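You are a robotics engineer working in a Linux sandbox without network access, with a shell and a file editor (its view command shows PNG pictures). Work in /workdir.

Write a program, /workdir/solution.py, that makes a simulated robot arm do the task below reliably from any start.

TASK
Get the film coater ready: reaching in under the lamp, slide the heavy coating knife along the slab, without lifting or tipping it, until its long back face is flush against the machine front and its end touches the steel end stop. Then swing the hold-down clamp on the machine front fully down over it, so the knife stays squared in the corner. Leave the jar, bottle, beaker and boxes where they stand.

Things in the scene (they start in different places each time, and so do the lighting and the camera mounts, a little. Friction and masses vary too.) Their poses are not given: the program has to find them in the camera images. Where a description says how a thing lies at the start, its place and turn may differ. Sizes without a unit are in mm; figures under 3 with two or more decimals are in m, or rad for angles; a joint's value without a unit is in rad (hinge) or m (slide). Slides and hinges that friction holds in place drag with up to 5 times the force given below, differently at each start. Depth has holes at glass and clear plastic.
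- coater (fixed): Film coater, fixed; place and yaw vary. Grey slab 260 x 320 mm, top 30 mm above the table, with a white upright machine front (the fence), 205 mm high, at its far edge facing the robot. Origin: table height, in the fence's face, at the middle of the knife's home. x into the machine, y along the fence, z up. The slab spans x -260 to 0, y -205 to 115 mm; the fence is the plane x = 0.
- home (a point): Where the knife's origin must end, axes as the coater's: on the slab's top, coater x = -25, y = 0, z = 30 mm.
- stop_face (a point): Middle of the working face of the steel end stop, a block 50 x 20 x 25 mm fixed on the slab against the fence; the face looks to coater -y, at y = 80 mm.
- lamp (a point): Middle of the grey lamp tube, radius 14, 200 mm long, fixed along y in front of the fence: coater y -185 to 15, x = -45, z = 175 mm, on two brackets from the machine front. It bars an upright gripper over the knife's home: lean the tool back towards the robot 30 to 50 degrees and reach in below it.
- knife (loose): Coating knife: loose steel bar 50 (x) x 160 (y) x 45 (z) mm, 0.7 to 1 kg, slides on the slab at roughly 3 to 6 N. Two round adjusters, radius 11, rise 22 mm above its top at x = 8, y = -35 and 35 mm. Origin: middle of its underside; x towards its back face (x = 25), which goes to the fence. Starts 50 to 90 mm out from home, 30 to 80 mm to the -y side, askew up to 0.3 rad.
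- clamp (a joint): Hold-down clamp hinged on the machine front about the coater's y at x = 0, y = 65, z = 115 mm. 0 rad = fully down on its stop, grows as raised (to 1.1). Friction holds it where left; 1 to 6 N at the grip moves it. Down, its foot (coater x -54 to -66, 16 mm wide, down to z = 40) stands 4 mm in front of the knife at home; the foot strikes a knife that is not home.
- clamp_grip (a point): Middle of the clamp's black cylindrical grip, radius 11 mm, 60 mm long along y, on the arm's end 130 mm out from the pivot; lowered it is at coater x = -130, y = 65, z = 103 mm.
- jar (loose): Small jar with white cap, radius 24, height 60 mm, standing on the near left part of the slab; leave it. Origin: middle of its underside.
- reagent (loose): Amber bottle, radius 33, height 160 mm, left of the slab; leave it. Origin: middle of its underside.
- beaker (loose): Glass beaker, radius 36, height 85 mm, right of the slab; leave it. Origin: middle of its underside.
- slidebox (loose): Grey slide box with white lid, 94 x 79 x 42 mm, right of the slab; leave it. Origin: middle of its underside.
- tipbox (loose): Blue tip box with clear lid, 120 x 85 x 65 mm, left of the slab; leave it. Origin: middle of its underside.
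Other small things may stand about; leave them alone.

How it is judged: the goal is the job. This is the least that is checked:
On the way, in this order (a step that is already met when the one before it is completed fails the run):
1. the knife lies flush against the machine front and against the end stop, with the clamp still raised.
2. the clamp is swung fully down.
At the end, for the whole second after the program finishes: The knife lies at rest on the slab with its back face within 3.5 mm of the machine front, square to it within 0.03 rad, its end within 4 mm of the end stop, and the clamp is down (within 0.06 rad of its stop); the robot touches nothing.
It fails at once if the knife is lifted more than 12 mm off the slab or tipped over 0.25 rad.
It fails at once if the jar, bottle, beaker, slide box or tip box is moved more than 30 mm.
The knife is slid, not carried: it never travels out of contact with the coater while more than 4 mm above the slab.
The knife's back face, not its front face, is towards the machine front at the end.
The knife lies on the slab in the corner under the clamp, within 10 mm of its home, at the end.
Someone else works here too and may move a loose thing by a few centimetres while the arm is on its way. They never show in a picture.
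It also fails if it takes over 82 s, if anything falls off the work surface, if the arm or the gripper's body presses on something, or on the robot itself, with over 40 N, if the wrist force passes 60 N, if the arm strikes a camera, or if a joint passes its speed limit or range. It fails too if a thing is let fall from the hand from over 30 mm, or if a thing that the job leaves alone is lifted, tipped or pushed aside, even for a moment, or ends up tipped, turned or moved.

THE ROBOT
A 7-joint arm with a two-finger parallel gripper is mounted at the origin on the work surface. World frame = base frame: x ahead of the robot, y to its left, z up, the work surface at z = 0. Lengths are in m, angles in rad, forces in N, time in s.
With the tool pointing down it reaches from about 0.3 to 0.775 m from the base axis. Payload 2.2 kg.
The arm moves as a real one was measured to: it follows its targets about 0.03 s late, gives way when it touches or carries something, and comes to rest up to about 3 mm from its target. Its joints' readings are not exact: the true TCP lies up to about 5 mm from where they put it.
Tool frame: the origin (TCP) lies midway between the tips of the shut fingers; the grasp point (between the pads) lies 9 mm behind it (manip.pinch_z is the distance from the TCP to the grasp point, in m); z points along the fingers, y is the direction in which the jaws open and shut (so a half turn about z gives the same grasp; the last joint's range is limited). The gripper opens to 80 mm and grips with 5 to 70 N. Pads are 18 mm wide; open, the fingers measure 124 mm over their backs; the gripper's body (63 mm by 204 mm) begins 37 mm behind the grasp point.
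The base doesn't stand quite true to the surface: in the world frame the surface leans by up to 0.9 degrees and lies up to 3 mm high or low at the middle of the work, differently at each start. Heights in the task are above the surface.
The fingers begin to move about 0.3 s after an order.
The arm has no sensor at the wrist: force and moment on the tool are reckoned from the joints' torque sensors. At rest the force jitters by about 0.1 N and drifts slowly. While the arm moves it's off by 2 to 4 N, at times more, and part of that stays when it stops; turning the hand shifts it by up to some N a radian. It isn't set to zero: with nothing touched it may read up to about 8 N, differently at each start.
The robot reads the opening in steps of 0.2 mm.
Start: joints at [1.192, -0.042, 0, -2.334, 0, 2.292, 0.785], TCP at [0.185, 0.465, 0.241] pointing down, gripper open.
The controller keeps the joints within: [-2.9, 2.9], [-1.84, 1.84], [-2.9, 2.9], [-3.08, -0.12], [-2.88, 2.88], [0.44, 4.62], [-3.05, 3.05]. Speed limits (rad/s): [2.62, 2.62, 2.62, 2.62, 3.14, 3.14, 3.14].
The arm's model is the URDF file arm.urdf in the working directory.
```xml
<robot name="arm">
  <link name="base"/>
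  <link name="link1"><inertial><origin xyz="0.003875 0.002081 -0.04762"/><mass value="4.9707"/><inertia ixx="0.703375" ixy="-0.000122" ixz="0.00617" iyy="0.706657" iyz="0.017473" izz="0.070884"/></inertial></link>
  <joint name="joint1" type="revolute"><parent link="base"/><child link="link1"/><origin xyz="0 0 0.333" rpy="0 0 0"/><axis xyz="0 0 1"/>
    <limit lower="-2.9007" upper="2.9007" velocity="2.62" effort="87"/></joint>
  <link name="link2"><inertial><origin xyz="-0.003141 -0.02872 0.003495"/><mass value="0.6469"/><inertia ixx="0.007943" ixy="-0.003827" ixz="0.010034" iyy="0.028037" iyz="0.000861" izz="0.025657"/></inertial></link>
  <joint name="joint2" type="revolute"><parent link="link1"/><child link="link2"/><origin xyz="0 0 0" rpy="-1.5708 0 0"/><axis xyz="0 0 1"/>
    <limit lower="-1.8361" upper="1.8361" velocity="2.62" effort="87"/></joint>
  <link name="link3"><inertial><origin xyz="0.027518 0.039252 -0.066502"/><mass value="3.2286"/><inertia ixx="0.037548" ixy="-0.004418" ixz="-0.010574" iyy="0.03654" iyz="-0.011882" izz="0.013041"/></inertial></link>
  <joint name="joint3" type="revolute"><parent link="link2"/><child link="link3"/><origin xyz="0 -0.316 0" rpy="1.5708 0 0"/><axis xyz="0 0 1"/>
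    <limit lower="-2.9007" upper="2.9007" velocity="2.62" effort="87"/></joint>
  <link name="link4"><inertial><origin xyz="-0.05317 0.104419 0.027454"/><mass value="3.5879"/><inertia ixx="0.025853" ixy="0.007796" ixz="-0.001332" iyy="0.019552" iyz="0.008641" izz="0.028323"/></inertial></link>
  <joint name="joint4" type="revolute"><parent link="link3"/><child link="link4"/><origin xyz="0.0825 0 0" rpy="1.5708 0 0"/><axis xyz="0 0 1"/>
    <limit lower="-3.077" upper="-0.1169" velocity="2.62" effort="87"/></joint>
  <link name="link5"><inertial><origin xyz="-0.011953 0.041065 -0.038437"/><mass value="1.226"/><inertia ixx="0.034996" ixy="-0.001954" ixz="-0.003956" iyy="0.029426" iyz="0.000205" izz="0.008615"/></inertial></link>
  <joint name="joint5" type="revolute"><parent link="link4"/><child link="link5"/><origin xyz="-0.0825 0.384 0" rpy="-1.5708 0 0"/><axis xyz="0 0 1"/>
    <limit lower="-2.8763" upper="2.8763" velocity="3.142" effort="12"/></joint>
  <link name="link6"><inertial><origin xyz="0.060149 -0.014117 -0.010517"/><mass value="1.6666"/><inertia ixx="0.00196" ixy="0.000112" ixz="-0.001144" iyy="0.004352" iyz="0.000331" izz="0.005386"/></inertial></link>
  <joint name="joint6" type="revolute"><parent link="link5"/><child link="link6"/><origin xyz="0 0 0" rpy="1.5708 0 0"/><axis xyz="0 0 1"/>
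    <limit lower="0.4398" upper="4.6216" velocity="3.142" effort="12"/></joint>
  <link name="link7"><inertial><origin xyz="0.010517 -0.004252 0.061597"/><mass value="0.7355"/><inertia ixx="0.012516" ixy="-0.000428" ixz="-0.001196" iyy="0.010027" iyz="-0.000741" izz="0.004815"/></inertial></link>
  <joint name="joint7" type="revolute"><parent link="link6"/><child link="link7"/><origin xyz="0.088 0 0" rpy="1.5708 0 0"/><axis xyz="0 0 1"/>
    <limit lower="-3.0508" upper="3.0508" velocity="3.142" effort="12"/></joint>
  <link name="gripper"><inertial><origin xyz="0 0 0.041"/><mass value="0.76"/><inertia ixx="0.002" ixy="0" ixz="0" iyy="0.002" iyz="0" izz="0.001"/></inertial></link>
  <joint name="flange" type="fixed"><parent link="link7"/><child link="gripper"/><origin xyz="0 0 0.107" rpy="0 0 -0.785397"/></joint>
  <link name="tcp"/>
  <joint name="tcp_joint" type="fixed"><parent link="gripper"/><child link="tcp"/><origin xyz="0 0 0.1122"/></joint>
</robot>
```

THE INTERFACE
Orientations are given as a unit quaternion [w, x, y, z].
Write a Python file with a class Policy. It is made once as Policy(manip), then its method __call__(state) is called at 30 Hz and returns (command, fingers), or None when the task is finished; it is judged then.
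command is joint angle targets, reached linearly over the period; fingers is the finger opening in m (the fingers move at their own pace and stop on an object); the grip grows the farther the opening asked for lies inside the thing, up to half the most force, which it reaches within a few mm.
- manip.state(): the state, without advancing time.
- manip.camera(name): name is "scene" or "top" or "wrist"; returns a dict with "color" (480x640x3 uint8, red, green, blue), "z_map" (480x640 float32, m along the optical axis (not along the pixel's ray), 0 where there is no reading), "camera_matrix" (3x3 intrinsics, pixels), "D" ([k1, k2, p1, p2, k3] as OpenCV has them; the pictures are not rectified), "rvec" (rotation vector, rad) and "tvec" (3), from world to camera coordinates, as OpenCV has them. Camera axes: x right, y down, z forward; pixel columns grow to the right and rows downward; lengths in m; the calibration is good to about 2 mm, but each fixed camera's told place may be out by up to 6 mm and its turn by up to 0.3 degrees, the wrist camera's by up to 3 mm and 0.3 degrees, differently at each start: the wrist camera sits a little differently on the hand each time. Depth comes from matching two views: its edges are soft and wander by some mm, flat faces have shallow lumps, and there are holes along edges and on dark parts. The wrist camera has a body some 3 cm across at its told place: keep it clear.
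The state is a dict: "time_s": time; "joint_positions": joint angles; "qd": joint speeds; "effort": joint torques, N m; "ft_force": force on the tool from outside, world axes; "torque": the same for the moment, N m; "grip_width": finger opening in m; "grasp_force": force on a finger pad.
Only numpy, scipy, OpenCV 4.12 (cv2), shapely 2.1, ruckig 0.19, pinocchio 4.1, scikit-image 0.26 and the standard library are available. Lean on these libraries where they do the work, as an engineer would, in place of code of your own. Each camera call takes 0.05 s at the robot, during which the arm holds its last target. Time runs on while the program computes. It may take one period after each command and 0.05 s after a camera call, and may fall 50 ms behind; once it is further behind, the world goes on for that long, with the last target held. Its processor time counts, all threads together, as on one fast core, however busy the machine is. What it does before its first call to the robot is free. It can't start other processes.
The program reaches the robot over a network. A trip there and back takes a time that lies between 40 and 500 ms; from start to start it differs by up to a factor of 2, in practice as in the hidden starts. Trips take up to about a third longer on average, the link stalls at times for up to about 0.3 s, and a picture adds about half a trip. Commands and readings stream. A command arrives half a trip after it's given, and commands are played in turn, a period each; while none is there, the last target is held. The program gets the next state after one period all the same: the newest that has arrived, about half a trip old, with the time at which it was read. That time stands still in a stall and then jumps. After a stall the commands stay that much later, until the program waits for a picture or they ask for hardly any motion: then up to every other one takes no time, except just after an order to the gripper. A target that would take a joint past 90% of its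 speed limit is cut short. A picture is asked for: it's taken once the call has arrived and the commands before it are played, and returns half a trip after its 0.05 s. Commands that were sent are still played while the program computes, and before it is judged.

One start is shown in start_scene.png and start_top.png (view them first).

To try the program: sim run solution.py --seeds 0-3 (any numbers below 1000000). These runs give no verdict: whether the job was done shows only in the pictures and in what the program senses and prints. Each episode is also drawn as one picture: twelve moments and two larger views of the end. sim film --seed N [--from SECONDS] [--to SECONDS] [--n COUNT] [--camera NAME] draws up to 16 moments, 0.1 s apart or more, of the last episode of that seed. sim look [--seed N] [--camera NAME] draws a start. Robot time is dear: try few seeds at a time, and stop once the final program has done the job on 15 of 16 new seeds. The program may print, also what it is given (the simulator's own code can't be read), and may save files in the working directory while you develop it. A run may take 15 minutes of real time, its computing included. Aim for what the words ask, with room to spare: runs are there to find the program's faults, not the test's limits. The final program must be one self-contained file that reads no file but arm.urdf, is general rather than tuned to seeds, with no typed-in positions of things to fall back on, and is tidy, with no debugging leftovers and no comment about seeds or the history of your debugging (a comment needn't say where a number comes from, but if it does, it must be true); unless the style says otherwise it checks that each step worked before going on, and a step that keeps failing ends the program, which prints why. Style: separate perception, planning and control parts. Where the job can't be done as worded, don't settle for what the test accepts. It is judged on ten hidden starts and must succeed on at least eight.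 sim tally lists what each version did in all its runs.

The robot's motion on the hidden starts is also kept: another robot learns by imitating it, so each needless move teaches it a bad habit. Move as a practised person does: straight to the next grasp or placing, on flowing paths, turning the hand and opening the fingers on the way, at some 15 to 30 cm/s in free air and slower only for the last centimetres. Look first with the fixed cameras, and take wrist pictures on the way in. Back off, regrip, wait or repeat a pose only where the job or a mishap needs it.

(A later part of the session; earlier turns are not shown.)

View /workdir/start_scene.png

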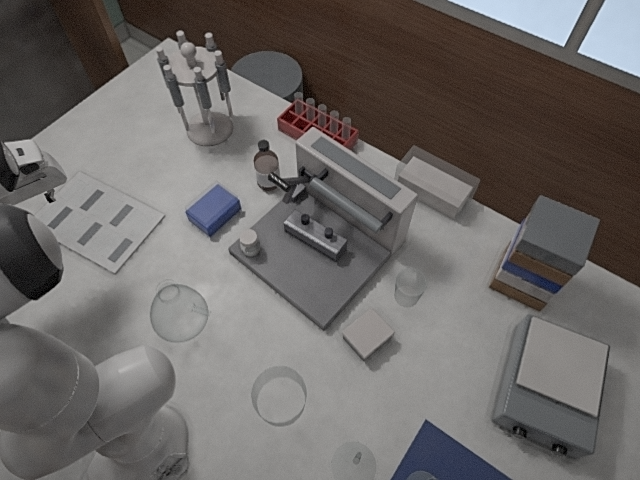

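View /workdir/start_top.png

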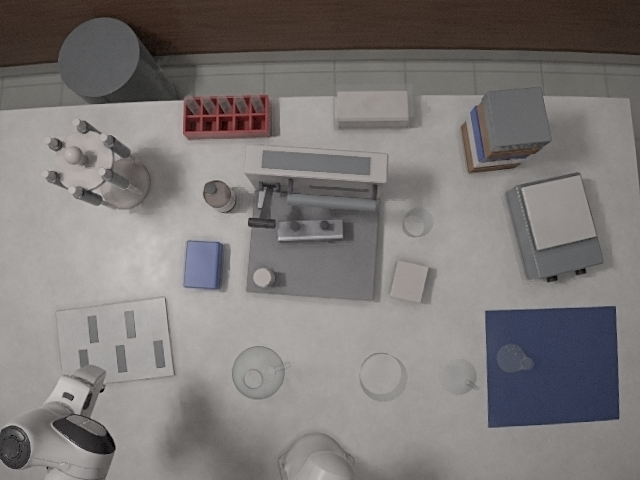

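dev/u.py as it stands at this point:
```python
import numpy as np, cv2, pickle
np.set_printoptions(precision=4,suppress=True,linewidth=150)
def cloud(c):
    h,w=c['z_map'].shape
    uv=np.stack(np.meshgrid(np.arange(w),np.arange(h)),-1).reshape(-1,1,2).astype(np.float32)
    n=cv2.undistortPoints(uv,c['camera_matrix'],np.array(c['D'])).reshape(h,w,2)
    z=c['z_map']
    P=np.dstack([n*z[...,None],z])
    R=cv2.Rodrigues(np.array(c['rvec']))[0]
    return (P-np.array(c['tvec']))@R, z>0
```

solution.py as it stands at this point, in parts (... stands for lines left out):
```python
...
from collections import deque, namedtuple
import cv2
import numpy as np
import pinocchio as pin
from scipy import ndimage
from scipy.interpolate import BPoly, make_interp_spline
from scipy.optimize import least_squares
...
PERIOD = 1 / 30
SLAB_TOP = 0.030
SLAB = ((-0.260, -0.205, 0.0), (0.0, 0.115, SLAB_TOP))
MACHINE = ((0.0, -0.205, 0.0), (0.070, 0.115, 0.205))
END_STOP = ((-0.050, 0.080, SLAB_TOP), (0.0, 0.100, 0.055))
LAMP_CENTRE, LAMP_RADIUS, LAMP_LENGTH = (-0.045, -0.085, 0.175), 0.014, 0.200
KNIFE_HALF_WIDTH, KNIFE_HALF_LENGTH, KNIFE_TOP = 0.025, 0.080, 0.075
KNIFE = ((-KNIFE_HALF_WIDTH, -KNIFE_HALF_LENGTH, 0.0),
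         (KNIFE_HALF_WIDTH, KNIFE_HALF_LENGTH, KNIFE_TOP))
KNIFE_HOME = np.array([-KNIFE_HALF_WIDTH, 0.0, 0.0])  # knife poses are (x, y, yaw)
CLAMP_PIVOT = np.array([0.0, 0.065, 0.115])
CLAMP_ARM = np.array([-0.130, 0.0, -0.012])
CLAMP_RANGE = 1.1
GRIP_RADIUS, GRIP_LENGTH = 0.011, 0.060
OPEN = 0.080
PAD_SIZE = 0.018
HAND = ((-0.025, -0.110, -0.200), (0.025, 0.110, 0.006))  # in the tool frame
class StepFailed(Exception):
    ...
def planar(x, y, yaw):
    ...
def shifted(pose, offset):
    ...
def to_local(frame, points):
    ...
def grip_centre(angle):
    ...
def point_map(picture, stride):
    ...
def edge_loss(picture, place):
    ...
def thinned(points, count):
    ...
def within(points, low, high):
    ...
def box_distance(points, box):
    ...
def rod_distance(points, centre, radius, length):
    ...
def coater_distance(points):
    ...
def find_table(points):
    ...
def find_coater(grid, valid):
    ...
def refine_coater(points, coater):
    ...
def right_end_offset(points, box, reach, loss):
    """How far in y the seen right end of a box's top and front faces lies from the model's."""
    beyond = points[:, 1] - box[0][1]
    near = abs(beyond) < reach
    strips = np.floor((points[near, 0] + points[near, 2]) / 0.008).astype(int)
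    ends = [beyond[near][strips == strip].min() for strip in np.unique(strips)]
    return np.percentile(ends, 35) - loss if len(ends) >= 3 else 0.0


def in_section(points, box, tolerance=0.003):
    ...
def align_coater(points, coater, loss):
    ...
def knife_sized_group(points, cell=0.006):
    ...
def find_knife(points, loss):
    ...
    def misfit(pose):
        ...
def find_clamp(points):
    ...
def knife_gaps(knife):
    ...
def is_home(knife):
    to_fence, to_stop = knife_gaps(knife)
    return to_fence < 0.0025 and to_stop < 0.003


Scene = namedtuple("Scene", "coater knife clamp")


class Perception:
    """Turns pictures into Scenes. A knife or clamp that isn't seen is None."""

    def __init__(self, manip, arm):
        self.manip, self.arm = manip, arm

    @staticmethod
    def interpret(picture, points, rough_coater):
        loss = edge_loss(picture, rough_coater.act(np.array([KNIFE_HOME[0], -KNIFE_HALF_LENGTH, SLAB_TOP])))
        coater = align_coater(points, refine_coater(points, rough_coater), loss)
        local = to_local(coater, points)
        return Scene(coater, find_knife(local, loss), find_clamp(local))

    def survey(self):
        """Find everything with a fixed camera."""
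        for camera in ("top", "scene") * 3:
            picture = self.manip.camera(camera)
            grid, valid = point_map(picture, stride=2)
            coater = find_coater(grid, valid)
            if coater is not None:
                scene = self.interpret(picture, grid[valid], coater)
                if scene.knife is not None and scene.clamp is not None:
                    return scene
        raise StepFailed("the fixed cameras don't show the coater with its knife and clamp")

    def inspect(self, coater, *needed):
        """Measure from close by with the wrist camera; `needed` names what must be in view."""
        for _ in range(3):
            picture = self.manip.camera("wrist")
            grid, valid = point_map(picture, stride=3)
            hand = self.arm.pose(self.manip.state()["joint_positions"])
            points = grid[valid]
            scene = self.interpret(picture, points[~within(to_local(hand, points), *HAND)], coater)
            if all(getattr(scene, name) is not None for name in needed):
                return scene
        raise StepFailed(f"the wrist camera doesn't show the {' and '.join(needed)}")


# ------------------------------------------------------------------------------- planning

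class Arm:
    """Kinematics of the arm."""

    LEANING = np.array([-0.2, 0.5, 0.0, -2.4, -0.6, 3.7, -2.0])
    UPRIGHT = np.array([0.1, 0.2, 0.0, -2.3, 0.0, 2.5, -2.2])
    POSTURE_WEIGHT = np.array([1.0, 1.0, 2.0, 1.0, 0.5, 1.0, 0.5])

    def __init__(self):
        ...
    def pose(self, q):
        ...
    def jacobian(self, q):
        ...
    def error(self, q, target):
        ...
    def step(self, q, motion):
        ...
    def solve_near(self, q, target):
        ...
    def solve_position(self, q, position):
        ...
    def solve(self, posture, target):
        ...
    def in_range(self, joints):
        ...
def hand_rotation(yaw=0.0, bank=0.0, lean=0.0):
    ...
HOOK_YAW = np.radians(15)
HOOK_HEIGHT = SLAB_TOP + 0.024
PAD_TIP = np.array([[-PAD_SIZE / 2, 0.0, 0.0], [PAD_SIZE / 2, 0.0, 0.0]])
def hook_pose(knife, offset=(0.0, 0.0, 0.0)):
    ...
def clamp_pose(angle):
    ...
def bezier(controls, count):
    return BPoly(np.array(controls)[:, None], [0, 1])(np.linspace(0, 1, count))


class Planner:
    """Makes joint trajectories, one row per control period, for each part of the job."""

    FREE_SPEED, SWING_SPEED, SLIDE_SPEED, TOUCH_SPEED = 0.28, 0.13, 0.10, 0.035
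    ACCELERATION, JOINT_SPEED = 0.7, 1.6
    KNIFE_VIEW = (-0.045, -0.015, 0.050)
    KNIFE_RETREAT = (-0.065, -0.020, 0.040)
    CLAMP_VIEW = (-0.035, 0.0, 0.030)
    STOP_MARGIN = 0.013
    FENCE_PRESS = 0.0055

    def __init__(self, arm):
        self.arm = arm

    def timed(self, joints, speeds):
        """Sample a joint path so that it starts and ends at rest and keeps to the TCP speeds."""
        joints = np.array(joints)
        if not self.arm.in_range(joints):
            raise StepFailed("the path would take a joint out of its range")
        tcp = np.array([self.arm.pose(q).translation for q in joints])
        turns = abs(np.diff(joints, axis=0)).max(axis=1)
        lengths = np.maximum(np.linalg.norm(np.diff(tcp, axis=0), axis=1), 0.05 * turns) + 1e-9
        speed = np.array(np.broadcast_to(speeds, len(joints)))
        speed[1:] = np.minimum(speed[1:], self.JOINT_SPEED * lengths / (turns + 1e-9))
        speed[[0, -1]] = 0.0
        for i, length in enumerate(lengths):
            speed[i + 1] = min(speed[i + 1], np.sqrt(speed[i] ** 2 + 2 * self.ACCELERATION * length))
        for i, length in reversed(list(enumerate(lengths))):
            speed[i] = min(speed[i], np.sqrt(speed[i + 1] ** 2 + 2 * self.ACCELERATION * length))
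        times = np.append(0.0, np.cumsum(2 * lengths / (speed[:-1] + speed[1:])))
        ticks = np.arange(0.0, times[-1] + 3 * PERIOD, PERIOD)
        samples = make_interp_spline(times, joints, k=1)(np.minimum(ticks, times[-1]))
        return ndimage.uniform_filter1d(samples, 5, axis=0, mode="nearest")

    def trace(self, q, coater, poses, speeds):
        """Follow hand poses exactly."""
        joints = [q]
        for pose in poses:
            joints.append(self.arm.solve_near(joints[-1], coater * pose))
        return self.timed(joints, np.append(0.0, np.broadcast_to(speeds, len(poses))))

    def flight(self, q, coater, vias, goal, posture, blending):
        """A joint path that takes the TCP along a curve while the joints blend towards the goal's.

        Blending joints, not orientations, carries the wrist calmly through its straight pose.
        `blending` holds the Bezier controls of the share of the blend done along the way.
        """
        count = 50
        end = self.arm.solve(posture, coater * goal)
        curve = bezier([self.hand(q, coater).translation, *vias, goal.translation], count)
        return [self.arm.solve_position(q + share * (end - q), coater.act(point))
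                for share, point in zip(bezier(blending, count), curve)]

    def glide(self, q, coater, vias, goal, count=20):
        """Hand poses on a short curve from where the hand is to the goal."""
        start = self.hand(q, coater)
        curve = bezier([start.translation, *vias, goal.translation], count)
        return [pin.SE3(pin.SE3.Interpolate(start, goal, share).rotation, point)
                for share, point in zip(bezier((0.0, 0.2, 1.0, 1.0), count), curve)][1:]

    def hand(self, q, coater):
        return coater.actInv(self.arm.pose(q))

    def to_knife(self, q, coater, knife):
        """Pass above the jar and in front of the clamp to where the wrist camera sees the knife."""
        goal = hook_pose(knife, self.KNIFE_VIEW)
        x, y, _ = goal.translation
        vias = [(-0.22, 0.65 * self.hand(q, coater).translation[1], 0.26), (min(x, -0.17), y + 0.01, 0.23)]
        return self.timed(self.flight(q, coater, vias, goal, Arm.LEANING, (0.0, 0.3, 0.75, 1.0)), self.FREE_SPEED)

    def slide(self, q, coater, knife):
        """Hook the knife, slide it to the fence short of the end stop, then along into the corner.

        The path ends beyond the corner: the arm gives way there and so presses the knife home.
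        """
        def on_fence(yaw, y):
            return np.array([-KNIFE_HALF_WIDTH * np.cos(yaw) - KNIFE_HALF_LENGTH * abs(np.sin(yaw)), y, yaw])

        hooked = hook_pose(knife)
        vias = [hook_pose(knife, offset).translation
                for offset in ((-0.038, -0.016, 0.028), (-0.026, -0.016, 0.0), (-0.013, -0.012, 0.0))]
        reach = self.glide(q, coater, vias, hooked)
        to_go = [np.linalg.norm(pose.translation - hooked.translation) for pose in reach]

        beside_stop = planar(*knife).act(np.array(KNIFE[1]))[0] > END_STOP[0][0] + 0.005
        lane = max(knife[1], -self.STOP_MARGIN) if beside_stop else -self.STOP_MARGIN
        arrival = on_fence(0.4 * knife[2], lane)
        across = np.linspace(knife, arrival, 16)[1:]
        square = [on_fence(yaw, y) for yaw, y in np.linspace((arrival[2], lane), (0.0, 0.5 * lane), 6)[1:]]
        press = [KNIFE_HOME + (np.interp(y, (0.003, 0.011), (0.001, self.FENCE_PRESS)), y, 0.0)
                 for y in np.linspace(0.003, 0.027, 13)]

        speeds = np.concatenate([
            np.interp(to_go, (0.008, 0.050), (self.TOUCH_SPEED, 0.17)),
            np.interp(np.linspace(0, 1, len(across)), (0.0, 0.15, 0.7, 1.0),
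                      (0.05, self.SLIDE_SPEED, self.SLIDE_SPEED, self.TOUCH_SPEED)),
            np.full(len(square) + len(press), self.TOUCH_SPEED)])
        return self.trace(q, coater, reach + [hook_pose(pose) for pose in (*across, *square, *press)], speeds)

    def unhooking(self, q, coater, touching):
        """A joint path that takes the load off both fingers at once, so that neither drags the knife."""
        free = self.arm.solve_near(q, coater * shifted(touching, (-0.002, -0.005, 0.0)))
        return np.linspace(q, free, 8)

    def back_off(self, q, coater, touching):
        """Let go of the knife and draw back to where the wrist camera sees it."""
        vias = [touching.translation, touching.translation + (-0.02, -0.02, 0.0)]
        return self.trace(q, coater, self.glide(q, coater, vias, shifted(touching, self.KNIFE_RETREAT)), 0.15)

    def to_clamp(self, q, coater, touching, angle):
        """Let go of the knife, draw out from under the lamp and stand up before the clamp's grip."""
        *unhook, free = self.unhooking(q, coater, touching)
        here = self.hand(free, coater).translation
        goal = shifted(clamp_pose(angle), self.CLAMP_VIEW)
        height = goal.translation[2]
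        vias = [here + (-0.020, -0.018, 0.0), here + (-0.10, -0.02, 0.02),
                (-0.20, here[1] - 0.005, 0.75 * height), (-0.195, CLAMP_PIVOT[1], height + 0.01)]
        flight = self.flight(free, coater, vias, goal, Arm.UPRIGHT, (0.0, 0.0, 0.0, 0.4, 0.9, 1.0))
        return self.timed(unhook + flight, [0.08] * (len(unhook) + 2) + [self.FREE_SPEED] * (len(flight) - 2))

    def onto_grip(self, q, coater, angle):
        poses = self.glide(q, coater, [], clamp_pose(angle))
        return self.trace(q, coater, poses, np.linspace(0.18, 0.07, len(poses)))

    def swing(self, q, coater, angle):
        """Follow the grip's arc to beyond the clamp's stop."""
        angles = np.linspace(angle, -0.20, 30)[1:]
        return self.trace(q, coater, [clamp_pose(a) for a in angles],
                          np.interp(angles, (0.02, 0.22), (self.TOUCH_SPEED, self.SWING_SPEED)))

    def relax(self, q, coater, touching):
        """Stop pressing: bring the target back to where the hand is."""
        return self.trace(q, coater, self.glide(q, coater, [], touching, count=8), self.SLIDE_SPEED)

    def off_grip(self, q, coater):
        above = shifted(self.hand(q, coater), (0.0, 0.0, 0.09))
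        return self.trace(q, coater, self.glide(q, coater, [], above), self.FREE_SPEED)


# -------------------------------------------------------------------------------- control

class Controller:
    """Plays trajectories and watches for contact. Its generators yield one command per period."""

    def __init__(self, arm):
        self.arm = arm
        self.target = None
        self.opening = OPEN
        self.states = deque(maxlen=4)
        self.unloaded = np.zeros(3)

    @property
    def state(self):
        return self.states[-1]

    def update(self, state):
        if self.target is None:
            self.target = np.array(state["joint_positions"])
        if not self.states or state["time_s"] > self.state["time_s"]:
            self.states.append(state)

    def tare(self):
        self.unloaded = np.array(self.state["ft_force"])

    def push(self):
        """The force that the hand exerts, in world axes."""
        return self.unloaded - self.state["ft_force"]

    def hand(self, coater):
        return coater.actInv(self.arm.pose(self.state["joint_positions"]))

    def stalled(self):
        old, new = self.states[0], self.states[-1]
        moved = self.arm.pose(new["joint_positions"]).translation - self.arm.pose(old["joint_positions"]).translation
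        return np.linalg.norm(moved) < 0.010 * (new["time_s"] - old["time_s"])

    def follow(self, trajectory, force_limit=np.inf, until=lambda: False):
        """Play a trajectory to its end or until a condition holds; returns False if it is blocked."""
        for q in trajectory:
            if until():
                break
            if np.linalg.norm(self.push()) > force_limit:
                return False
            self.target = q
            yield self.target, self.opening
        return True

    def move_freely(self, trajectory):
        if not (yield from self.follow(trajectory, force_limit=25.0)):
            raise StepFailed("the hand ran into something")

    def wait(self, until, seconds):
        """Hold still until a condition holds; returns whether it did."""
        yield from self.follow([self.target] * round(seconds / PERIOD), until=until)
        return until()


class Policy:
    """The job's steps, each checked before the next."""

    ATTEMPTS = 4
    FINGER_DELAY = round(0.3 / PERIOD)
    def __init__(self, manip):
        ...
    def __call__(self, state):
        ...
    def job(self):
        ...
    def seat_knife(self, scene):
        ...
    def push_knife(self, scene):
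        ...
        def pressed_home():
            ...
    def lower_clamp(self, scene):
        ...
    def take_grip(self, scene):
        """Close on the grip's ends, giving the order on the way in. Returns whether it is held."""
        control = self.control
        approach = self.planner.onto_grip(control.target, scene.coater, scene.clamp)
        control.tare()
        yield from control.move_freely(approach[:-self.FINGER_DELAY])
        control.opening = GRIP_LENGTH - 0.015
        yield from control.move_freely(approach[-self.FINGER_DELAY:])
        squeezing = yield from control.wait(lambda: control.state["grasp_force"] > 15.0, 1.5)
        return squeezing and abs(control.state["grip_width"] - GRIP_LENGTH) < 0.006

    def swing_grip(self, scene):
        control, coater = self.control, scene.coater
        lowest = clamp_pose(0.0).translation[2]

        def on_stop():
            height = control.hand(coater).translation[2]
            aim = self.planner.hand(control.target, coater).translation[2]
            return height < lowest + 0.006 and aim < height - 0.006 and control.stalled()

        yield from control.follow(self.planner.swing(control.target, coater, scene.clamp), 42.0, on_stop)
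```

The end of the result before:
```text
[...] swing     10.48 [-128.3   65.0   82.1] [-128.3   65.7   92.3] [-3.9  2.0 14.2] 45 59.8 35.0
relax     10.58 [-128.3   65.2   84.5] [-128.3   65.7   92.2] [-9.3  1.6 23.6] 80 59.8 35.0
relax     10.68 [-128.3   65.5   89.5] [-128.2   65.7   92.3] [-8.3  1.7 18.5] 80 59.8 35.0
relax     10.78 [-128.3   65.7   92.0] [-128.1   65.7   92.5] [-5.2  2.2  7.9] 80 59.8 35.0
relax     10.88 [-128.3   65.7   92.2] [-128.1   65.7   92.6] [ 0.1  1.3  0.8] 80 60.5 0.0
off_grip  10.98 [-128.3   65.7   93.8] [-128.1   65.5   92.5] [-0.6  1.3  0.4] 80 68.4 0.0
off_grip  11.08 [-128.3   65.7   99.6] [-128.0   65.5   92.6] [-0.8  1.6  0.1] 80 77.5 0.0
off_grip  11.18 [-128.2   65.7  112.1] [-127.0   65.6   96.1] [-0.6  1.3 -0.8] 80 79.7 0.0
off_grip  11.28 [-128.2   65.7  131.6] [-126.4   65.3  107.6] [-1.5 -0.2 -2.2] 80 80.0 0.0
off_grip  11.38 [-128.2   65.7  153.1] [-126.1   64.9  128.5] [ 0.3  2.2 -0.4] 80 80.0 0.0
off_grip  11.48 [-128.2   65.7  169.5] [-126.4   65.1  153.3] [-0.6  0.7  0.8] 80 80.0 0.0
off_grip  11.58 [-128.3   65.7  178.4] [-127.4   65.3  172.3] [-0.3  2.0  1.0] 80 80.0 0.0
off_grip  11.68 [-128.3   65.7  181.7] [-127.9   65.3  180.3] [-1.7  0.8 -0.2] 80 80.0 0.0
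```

```bash
cd /workdir; python3 - <<'E'
s=open('solution.py').read()
def rep(a,b):
    global s
    assert s.count(a)==1,a
    s=s.replace(a,b)
rep('''    ends = [beyond[near][strips == strip].min() for strip in np.unique(strips)]
    return np.percentile(ends, 35) - loss if len(ends) >= 3 else 0.0
''','''    ends = np.array([beyond[near][strips == strip].min() for strip in np.unique(strips)])
    if len(ends) < 3:
        return 0.0
    unhidden = ends[ends < np.percentile(ends, 10) + loss]
    return np.median(unhidden) - loss
''')
a=s.index("    def swing_grip")
s=s[:a]+'''    def swing_grip(self, scene):
        """Swing until the target is past the stop by more than the arm gives under the hinge's drag."""
        control, coater = self.control, scene.coater
        lowest = clamp_pose(0.0).translation[2]
        drag = deque([0.0], maxlen=10)

        def pressed_down():
            if control.hand(coater).translation[2] > lowest + 0.005:
                drag.append(max(-control.push()[2], 0.0))
            beyond = lowest - self.planner.hand(control.target, coater).translation[2]
            return beyond > 0.008 + np.median(drag) / Arm.VERTICAL_STIFFNESS

        yield from control.follow(self.planner.swing(control.target, coater, scene.clamp), 44.0, pressed_down)
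'''
rep("    POSTURE_WEIGHT = np.array([1.0, 1.0, 2.0, 1.0, 0.5, 1.0, 0.5])\n","    POSTURE_WEIGHT = np.array([1.0, 1.0, 2.0, 1.0, 0.5, 1.0, 0.5])\n    VERTICAL_STIFFNESS = 2000.0  # N/m\n")
s=s.replace("FINGER_DELAY = round(0.3 / PERIOD)","CLOSING_LEAD = round(0.45 / PERIOD)").replace("FINGER_DELAY","CLOSING_LEAD")
open('solution.py','w').write(s)
E
cat > dev/t4.py <<'E'
import sys;sys.path.insert(0,'.')
from u import *
from solution import *
arm=Arm()
for f in sys.argv[1:]:
    d=pickle.load(open(f,'rb'));C=pin.SE3(d['C0']);print(f)
    for n,(p,st) in d['pics'].items():
        g,v=point_map(p,3 if n[0]=='w' else 2);v=v&~within(to_local(arm.pose(st['joint_positions']),g),*HAND)
        r=Perception.interpret(p,g[v],C);C=r.coater;print('  ',n,C.translation,r.knife,r.clamp and round(r.clamp,3))
E
python3 dev/t4.py data/r*.pkl; cat solution.py dev/tail.py > dev/logged.py; sim run dev/logged.py --seeds 2-7
```

```text
data/r33856.pkl
   t0 [ 0.6329  0.0964 -0.0015] [-0.103  -0.0568 -0.0378] 0.695
   w1 [ 0.6404  0.089  -0.0029] [-0.1027 -0.0606 -0.0546] None
   w2 [ 0.6358  0.0915 -0.0035] [-0.0249 -0.0003 -0.0023] 0.715
   w3 [ 0.6357  0.0924 -0.0034] [-0.0248 -0.0012 -0.0029] -0.0
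data/r56020.pkl
   t0 [ 0.6802 -0.0645  0.0022] [-0.0809 -0.0403  0.1251] 0.88
   w1 [ 0.6786 -0.0629  0.0021] [-0.0822 -0.0359  0.1372] None
   w2 [ 0.6755 -0.0597  0.0012] [-0.0248 -0.0002  0.0003] 0.895
   w3 [ 0.6757 -0.058   0.0012] [-0.0247 -0.0021  0.0035] -0.005
seed 2: ran (13.13 s, 0.11 s of it while the program computed)
  peaks (forces smoothed over 0.04 s; joint_speed as a share of its limit): {'wrist_N': 23.38, 'joint_speed': 0.57}
  printed:
    0.15 [ 0.6958 -0.0278  0.0033] -0.121 [-0.0886 -0.0453 -0.2556] 0.665
    3.37 [ 0.6924 -0.0239 -0.    ] -0.118 [-0.0914 -0.0464 -0.2686] None
    8.25 [ 0.6893 -0.0222 -0.003 ] -0.119 [-0.0247 -0.0001 -0.001 ] 0.695
    11.76 [ 0.6896 -0.0209 -0.0029] -0.12 [-0.0247 -0.0016 -0.0002] -0.0
    Done: knife -0.3 mm from the fence and 1.6 mm from the end stop, clamp at -0.000 rad.
    log 69371
seed 3: ran (13.55 s, 0.05 s of it while the program computed)
  peaks (forces smoothed over 0.04 s; joint_speed as a share of its limit): {'wrist_N': 32.87, 'joint_speed': 0.68}
  printed:
    0.14 [ 0.6143 -0.0095  0.0069] 0.029 [-0.1069 -0.0559 -0.1966] 0.67
    3.24 [ 0.6174 -0.0062 -0.0037] 0.023 [-0.112  -0.0602 -0.2012] None
    8.63 [ 0.614  -0.0045 -0.0038] 0.03 [-0.025   0.0009  0.0021] 0.68
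    12.22 [ 0.614  -0.0028 -0.0037] 0.03 [-0.025  -0.0004  0.0027] 0.005
    Done: knife 0.2 mm from the fence and 0.4 mm from the end stop, clamp at 0.005 rad.
    log 45036
seed 4: ran (13.52 s, 0.05 s of it while the program computed)
  peaks (forces smoothed over 0.04 s; joint_speed as a share of its limit): {'wrist_N': 29.15, 'joint_speed': 0.55}
  printed:
    0.15 [ 0.6713  0.0622 -0.0007] -0.131 [-0.091  -0.0645 -0.2253] 0.755
    3.1 [ 0.6759  0.0674 -0.0031] -0.122 [-0.0911 -0.0631 -0.1953] None
    8.55 [ 0.6719  0.069  -0.0032] -0.119 [-0.0248  0.0009  0.0028] 0.78
    12.2 [ 0.6722  0.0709 -0.0031] -0.118 [-0.0248 -0.0017  0.0024] -0.005
    Done: knife -0.0 mm from the fence and 1.7 mm from the end stop, clamp at -0.005 rad.
    log 44900
seed 5: ran (13.81 s, 0.05 s of it while the program computed)
  peaks (forces smoothed over 0.04 s; joint_speed as a share of its limit): {'wrist_N': 24.7, 'joint_speed': 0.56}
  printed:
    0.14 [0.6606 0.0317 0.0004] -0.069 [-0.114  -0.0606 -0.3089] 0.94
    3.12 [ 0.661   0.0365 -0.0051] -0.063 [-0.1133 -0.0629 -0.2736] None
    8.64 [ 0.6567  0.0383 -0.0047] -0.06 [-0.0251  0.001   0.0026] 0.96
    12.49 [ 0.657   0.038  -0.0048] -0.062 [-0.0253  0.0007  0.0073] -0.0
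    Done: knife 0.9 mm from the fence and -0.7 mm from the end stop, clamp at -0.000 rad.
    log 49702
seed 6: ran (13.2 s, 0.11 s of it while the program computed)
  peaks (forces smoothed over 0.04 s; joint_speed as a share of its limit): {'wrist_N': 22.22, 'joint_speed': 0.58}
  printed:
    0.16 [ 0.6608 -0.0229  0.0041] -0.032 [-0.0773 -0.0562 -0.0488] 0.7
    3.41 [ 0.6626 -0.0189  0.0015] -0.037 [-0.0751 -0.0504 -0.1019] None
    8.25 [ 0.6601 -0.0132  0.0021] -0.031 [-0.0251 -0.0013  0.0014] 0.7
    11.82 [ 0.66   -0.0127  0.002 ] -0.032 [-0.0247 -0.0015  0.0013] -0.005
    Done: knife -0.2 mm from the fence and 1.5 mm from the end stop, clamp at -0.005 rad.
    log 69231
seed 7: ran (13.83 s, 0.1 s of it while the program computed)
  peaks (forces smoothed over 0.04 s; joint_speed as a share of its limit): {'wrist_N': 23.83, 'joint_speed': 0.56}
  printed:
    0.16 [ 0.6577  0.0071 -0.    ] -0.065 [-0.1023 -0.0386  0.2089] 0.875
    3.35 [0.6598 0.0085 0.0016] -0.077 [-0.1026 -0.0372  0.1908] None
    8.4 [0.6566 0.0125 0.0011] -0.073 [-0.025   0.0004 -0.0024] 0.875
    12.45 [0.6566 0.0134 0.0011] -0.075 [-0.0247 -0.001  -0.0003] -0.0
    Done: knife -0.2 mm from the fence and 1.0 mm from the end stop, clamp at -0.000 rad.
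    log 50064
seed 2 drawn, picture: /workdir/pics/film_16_2.png
seed 3 drawn, picture: /workdir/pics/film_16_3.png
seed 4 drawn, picture: /workdir/pics/film_16_4.png
seed 5 drawn, picture: /workdir/pics/film_16_5.png
seed 6 drawn, picture: /workdir/pics/film_16_6.png
seed 7 drawn, picture: /workdir/pics/film_16_7.png
6 run
```

```bash
cd /workdir; cat > dev/sum.py <<'E'
import sys,itertools;sys.path.insert(0,'.')
from u import *
from solution import *
arm=Arm();ims=[]
for f in sys.argv[1:]:
    d=pickle.load(open(f,'rb'));o=[];f0=d['log'][0][2]['ft_force']
    for ph,g in itertools.groupby(d['log'],lambda r:r[0]):
        g=list(g);F=np.array([r[2]['ft_force'] for r in g]);C=pin.SE3(d['Cs'][g[0][3]])
        if ph in('slide','onto_grip'):f0=F[0]
        N=np.linalg.norm(F-f0,axis=1);P=np.array([C.actInv(arm.pose(r[2]['joint_positions']).translation) for r in g])*1e3
        t=f'{ph} {N.max():.0f}'
        if ph=='slide':t+=f'(before corner {N[:-16].max():.0f}, end {(P[-1]-hook_pose(KNIFE_HOME).translation*1e3).round(1)}, zmin {P[:,2].min():.1f})'
        if ph=='to_clamp':t+=f'(free {N[16:].max():.0f})'
        if ph=='swing':t+=f'(drag {np.median(N):.0f})'
        if ph=='relax':t+=f'(z {P[:,2].min():.1f})'
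        o.append(t)
    T=np.array([r[2]['time_s'] for r in d['log']]);print(f[5:-4],*o,'stall',max(len(list(g)) for k,g in itertools.groupby(T)))
    p=list(d['pics'].values());ims.append(np.hstack([p[i][0]['color'][::-1,::-1,::-1][40:280,170:620] for i in(-2,-1)]))
if len(ims)%2:ims.append(ims[0]*0)
cv2.imwrite('pics/a.png',np.clip(np.vstack([np.hstack(ims[i:i+2]) for i in range(0,len(ims),2)])*1.4,0,255).astype(np.uint8))
E
python3 dev/sum.py data/r*.pkl; sim tally
```

View /workdir/pics/a.png

View /workdir/pics/film_16_3.png

```text
r33856 to_knife 10 slide 18(before corner 4, end [ 0.6  3.2 -0.4], zmin 53.6) to_clamp 21(free 6) onto_grip 3 swing 40(drag 11) relax 26(z 92.2) off_grip 3 stall 1
r44900 to_knife 7 slide 12(before corner 3, end [ 1.4  0.3 -0.1], zmin 53.6) to_clamp 30(free 6) onto_grip 6 swing 20(drag 10) relax 25(z 91.8) off_grip 6 stall 7
r45036 to_knife 5 slide 16(before corner 6, end [ 1.   2.4 -0.4], zmin 53.6) to_clamp 19(free 6) onto_grip 4 swing 42(drag 11) relax 33(z 93.1) off_grip 4 stall 3
r49702 to_knife 9 slide 14(before corner 6, end [ 1.3  0.  -0.2], zmin 53.5) to_clamp 22(free 5) onto_grip 4 swing 38(drag 11) relax 27(z 91.3) off_grip 3 stall 3
r50064 to_knife 7 slide 16(before corner 4, end [ 1.1  3.1 -1.5], zmin 52.4) to_clamp 20(free 6) onto_grip 4 swing 20(drag 9) relax 26(z 92.0) off_grip 3 stall 8
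r56020 to_knife 15 slide 16(before corner 3, end [ 0.9  0.8 -1. ], zmin 52.9) to_clamp 20(free 7) onto_grip 11 swing 20(drag 10) relax 31(z 92.2) off_grip 4 stall 2
r69231 to_knife 8 slide 15(before corner 5, end [2.6 1.  0.2], zmin 54.1) to_clamp 19(free 6) onto_grip 8 swing 30(drag 10) relax 23(z 90.0) off_grip 2 stall 2
r69371 to_knife 4 slide 21(before corner 5, end [ 0.5 -0.7 -0.5], zmin 53.5) to_clamp 25(free 5) onto_grip 13 swing 14(drag 5) relax 19(z 92.7) off_grip 4 stall 1
version 1, dev/cap.py: 6 runs, on seeds 0-5; peak wrist force 0 N, highest fall 0 mm, largest shift of a thing to be left alone 0 mm
version 2, dev/explore.py: 2 runs, on seeds 0-1; peak wrist force 28 N, highest fall 0 mm, largest shift of a thing to be left alone 0 mm
version 3, dev/logged.py: 2 runs, on seeds 0-1; peak wrist force 31 N, highest fall 0 mm, largest shift of a thing to be left alone 0 mm
version 4, dev/logged.py: 6 runs, on seeds 2-7; peak wrist force 33 N, highest fall 0 mm, largest shift of a thing to be left alone 0 mm
The program as it stands hasn't run.
```

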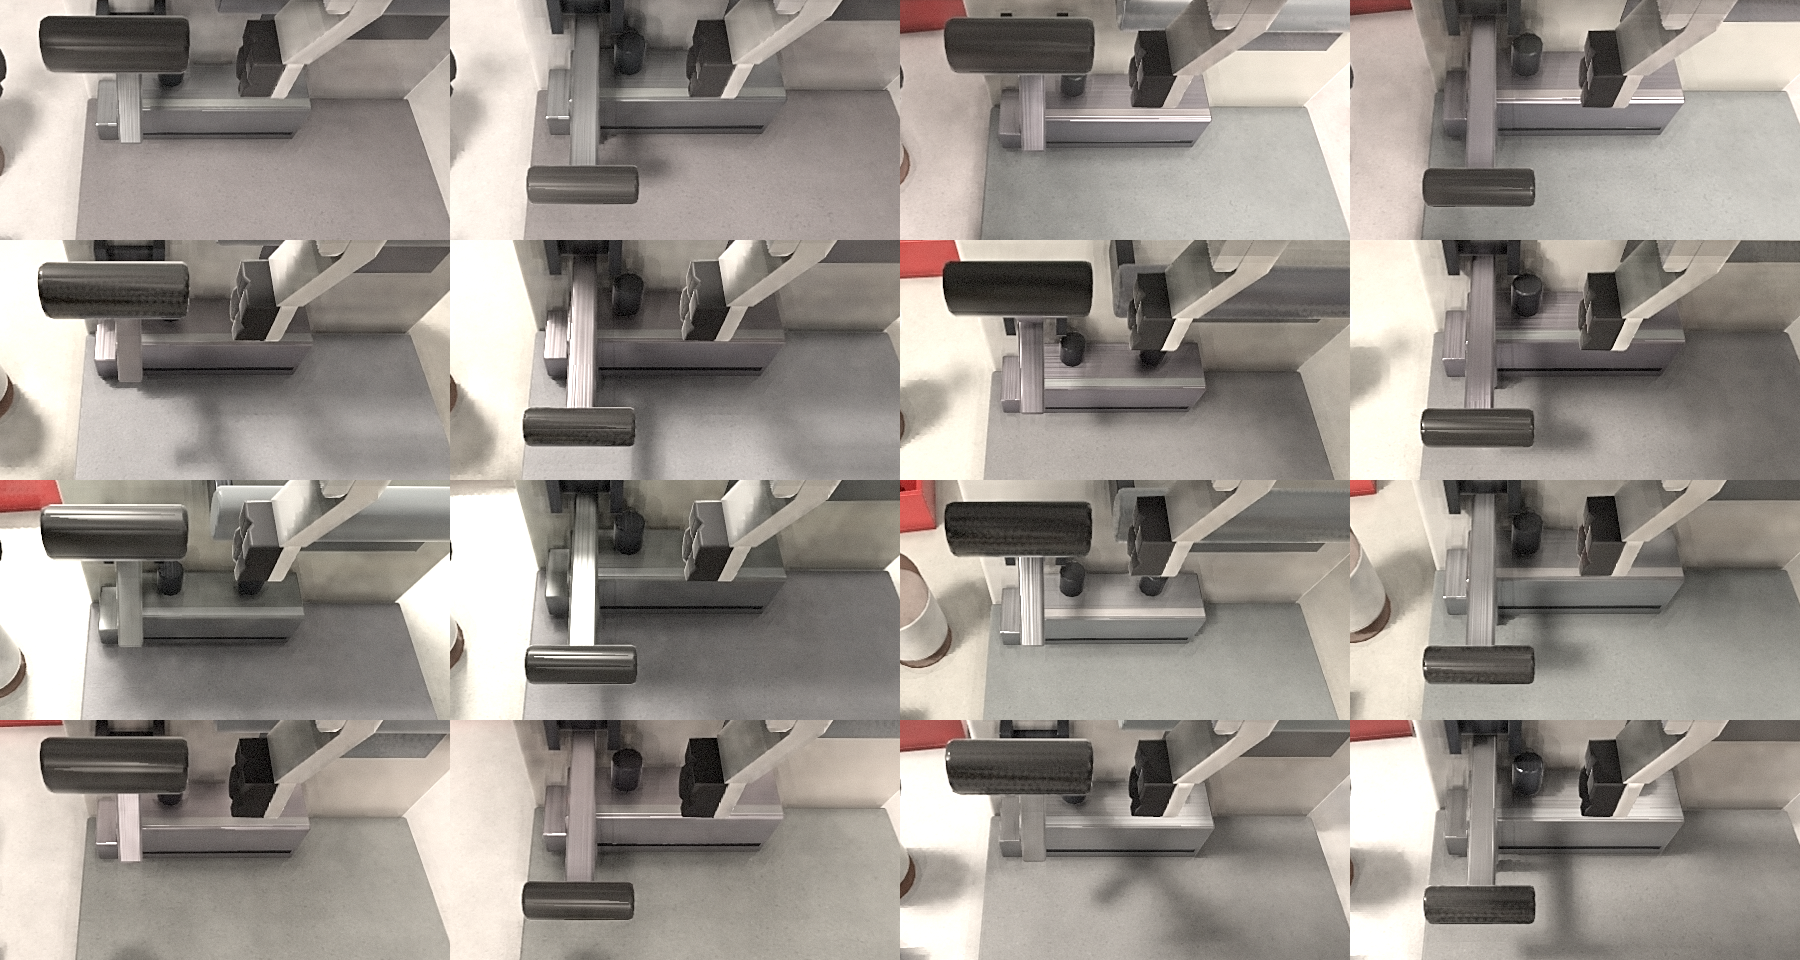

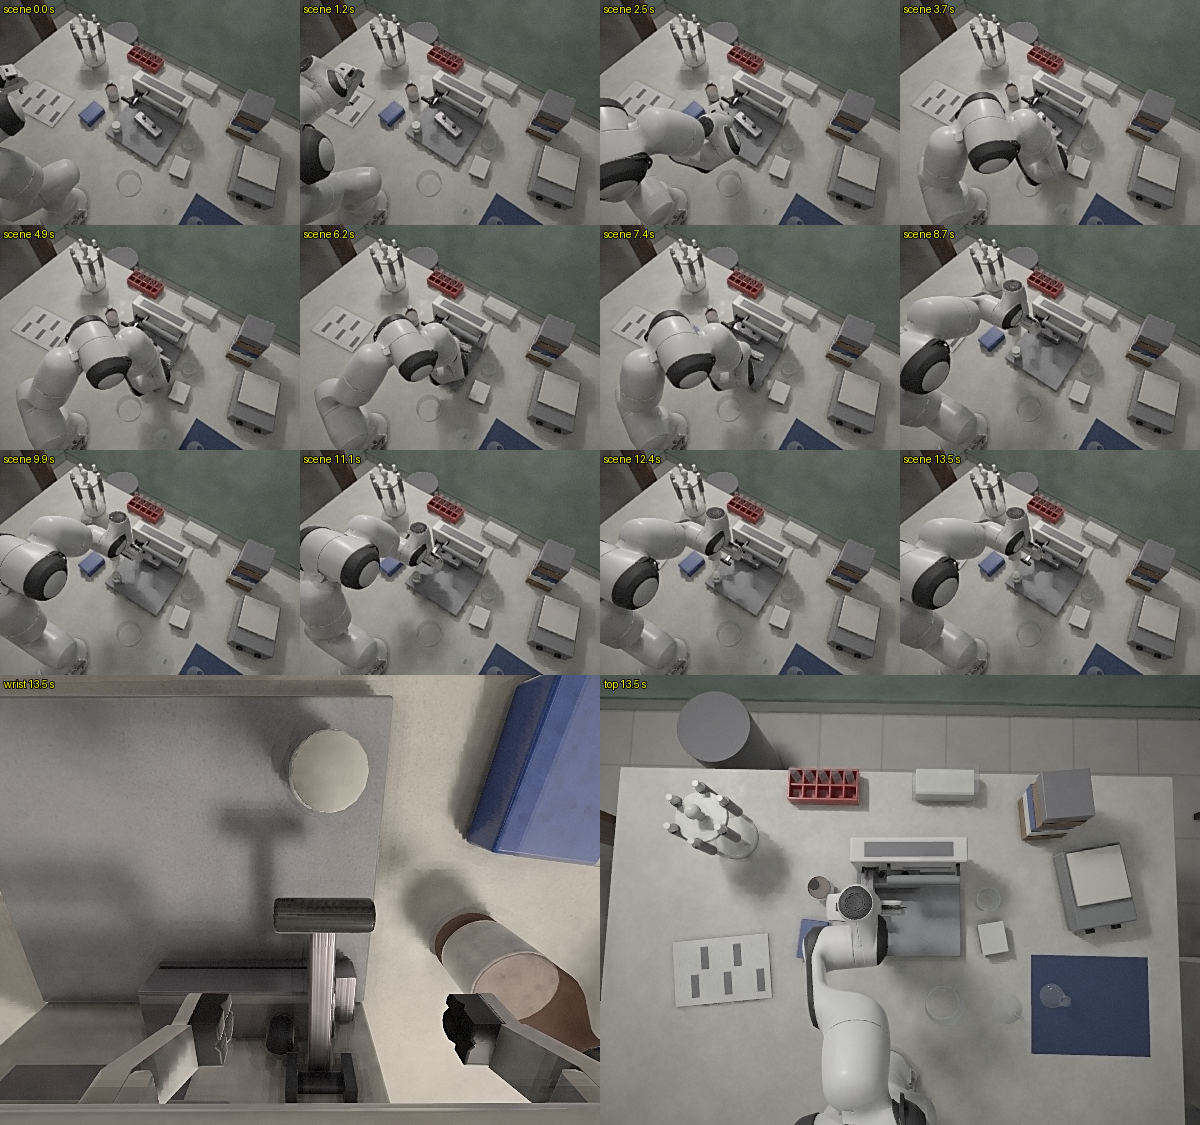

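```bash
cd /workdir; cat > dev/spk.py <<'E'
import sys,itertools;sys.path.insert(0,'.')
from u import *
from solution import *
np.set_printoptions(precision=1,suppress=True,linewidth=170)
arm=Arm()
for f,p in [('56020','to_knife'),('33856','to_knife'),('69371','onto_grip'),('45036','swing'),('49702','swing'),('44900','to_clamp')]:
    d=pickle.load(open(f'data/r{f}.pkl','rb'));L=d['log'];I=[i for i,r in enumerate(L) if r[0]==p]
    ref={'swing':'onto_grip','to_clamp':'slide'}.get(p,p);f0=[r for r in L if r[0]==ref][0][2]['ft_force']
    j=max(I,key=lambda i:np.linalg.norm(L[i][2]['ft_force']-f0));print(f,p)
    for r in L[j-3:j+5]:
        C=pin.SE3(d['Cs'][r[3]]);print('  ',r[0],r[2]['time_s'],C.actInv(arm.pose(r[1][0]).translation)*1e3,C.actInv(arm.pose(r[2]['joint_positions']).translation)*1e3,(r[2]['ft_force']-f0)@C.rotation,round(r[2]['grip_width']*1e3,1))
E
python3 dev/spk.py
```

```text
56020 to_knife
   to_knife 3.0583 [-146.2  -97.   123.8] [-155.2  -85.8  144.1] [-4.3 -8.9 -5.5] 80.0
   to_knife 3.0917 [-145.   -98.9  119.2] [-153.   -90.9  137.7] [-6.4 -9.9 -5.2] 80.0
   to_knife 3.125 [-144.1 -100.2  115.4] [-151.1  -95.1  131.3] [ -6.1 -11.8  -6.3] 80.0
   to_knife 3.1583 [-143.3 -101.   112.3] [-149.2  -98.3  125.2] [ -6.2 -12.3  -6.2] 80.0
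   to_knife 3.1917 [-142.7 -101.5  109.8] [-147.6 -100.5  119.6] [ -6.1 -12.2  -5.5] 80.0
   to_knife 3.225 [-142.3 -101.9  107.8] [-146.1 -101.9  114.8] [ -6.2 -12.   -4.4] 80.0
   to_knife 3.2583 [-141.9 -102.1  106.3] [-144.8 -102.5  110.9] [ -5.9 -11.1  -5.1] 80.0
   to_knife 3.2917 [-141.7 -102.2  105.2] [-143.7 -102.7  107.9] [ -6.5 -11.   -5.1] 80.0
33856 to_knife
   to_knife 2.8167 [-173.2 -112.3  106. ] [-173.8 -112.5  108.9] [-1.7  9.2 -0.4] 80.0
   to_knife 2.85 [-173.2 -112.4  105. ] [-173.4 -112.4  106.6] [-1.8  9.3  0.4] 80.0
   to_knife 2.8833 [-173.2 -112.5  104.3] [-173.1 -112.3  105.1] [-2.4  9.3  0.7] 80.0
   to_knife 2.9167 [-173.2 -112.6  104. ] [-172.9 -112.1  104.4] [-2.6  9.6  0.6] 80.0
   slide 2.95 [-177.9 -106.5  104.7] [-177.9 -105.6  105.5] [-3.   9.7  1.1] 80.0
   slide 3.1 [-177.5 -106.8  103.9] [-178.1 -106.4  105.7] [-3.4  9.8  1.9] 80.0
   slide 3.1333 [-177.  -107.2  102.9] [-178.1 -106.5  105.7] [-3.4  9.8  2. ] 80.0
   slide 3.1667 [-176.2 -107.9  101.2] [-178.2 -106.6  105.5] [-3.3  9.8  1.9] 80.0
69371 onto_grip
   onto_grip 8.9167 [-107.5   65.   180. ] [-107.1   64.7  179. ] [ 1.7 -0.7 -1.3] 71.6
   onto_grip 8.95 [-107.5   65.   180. ] [-107.    64.8  179.3] [ 1.4 -0.4 -1.2] 68.4
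   onto_grip 8.9833 [-107.5   65.   180. ] [-106.9   64.8  179.3] [ 1.5 -0.3 -1.3] 65.2
   onto_grip 9.0167 [-107.5   65.   180. ] [-106.9   64.5  179.3] [ -0.5 -13.4   0.4] 61.7
   swing 9.05 [-107.9   65.   179.4] [-106.9   63.1  179.3] [-0.6  9.  -2.4] 59.8
   swing 9.0833 [-108.4   65.   178.8] [-106.9   63.3  179.3] [ 0.6  2.7 -3. ] 59.8
   swing 9.1167 [-109.1   65.   177.7] [-106.9   63.4  179.3] [ 1.8 -1.5 -2. ] 59.8
   swing 9.15 [-110.1   65.   176. ] [-106.9   63.3  179.2] [ 2.6 -1.7 -1.3] 59.8
45036 swing
   swing 10.6 [-129.2   65.    87.7] [-128.2   66.    96.6] [-3.2  3.8  9.8] 59.8
   swing 10.6333 [-129.1   65.    86.5] [-128.1   65.9   95.4] [-3.2  3.2  9.8] 59.8
   swing 10.6667 [-128.9   65.    85.4] [-128.    66.    94.1] [-2.7  2.6  9.6] 59.8
   swing 10.7 [-128.7   65.    84.2] [-127.8   66.    93.2] [-17.2   1.7  38.4] 59.8
   swing 10.7333 [-128.5   65.    83.1] [-128.    66.    93.3] [-4.   2.3 11.8] 59.8
   swing 10.7667 [-128.3   65.    81.9] [-127.9   66.    93.3] [-8.7  2.1 20.4] 59.8
   swing 10.8 [-128.1   65.    80.8] [-128.    66.    93.3] [-9.7  2.2 23.7] 59.8
   relax 10.8333 [-128.1   65.    81.3] [-128.    66.    93.2] [-10.6   2.1  26.1] 59.8
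49702 swing
   swing 10.9083 [-128.9   65.    85.7] [-126.5   63.8   94.5] [-0.1 -2.6 11.9] 59.8
   swing 10.9333 [-128.7   65.    84.6] [-126.4   63.8   93.6] [ 0.2 -2.4 11.9] 59.8
   swing 10.975 [-128.6   65.    83.4] [-126.3   63.8   92.1] [ 0.4 -2.  11.6] 59.8
   swing 11.0083 [-128.3   65.    82.3] [-126.    63.8   91.3] [-12.6  -4.6  35.3] 59.8
   swing 11.0417 [-128.1   65.    81.1] [-126.2   63.8   91.4] [-1.  -2.3 14.5] 59.8
   swing 11.075 [-127.9   65.    80. ] [-126.2   63.8   91.4] [-5.1 -3.2 20.3] 59.8
   relax 11.1083 [-127.8   65.    80.5] [-126.2   63.8   91.3] [-6.1 -3.5 23.5] 59.8
   relax 11.1417 [-127.7   64.9   81.2] [-126.2   63.8   91.3] [-7.  -3.7 25.9] 59.8
44900 to_clamp
   to_clamp 6.4333 [-43.4 -33.3  54. ] [-44.9 -42.1  53.7] [-15.8 -20.4   8.7] 80.0
   to_clamp 6.4667 [-44.  -35.9  53.9] [-44.9 -42.   53.7] [-15.9 -21.5   8.5] 80.0
   to_clamp 6.5 [-44.7 -38.4  53.9] [-44.9 -41.9  53.7] [-16.1 -23.3   8.9] 80.0
   to_clamp 6.5333 [-45.4 -41.   53.9] [-44.9 -41.9  53.7] [-16.  -23.9   9.2] 80.0
   to_clamp 6.5667 [-46.2 -43.5  53.9] [-45.  -41.9  53.7] [-15.1 -23.1   8.7] 80.0
   to_clamp 6.6 [-47.4 -45.8  54. ] [-45.  -41.9  53.7] [-14.2 -21.7   8.4] 80.0
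   to_clamp 6.6333 [-49.  -47.9  54.1] [-45.  -42.1  53.7] [-13.4 -20.    7.7] 80.0
   to_clamp 6.6667 [-51.2 -49.8  54.3] [-45.  -42.2  53.7] [-11.3 -17.2   6.3] 80.0
```

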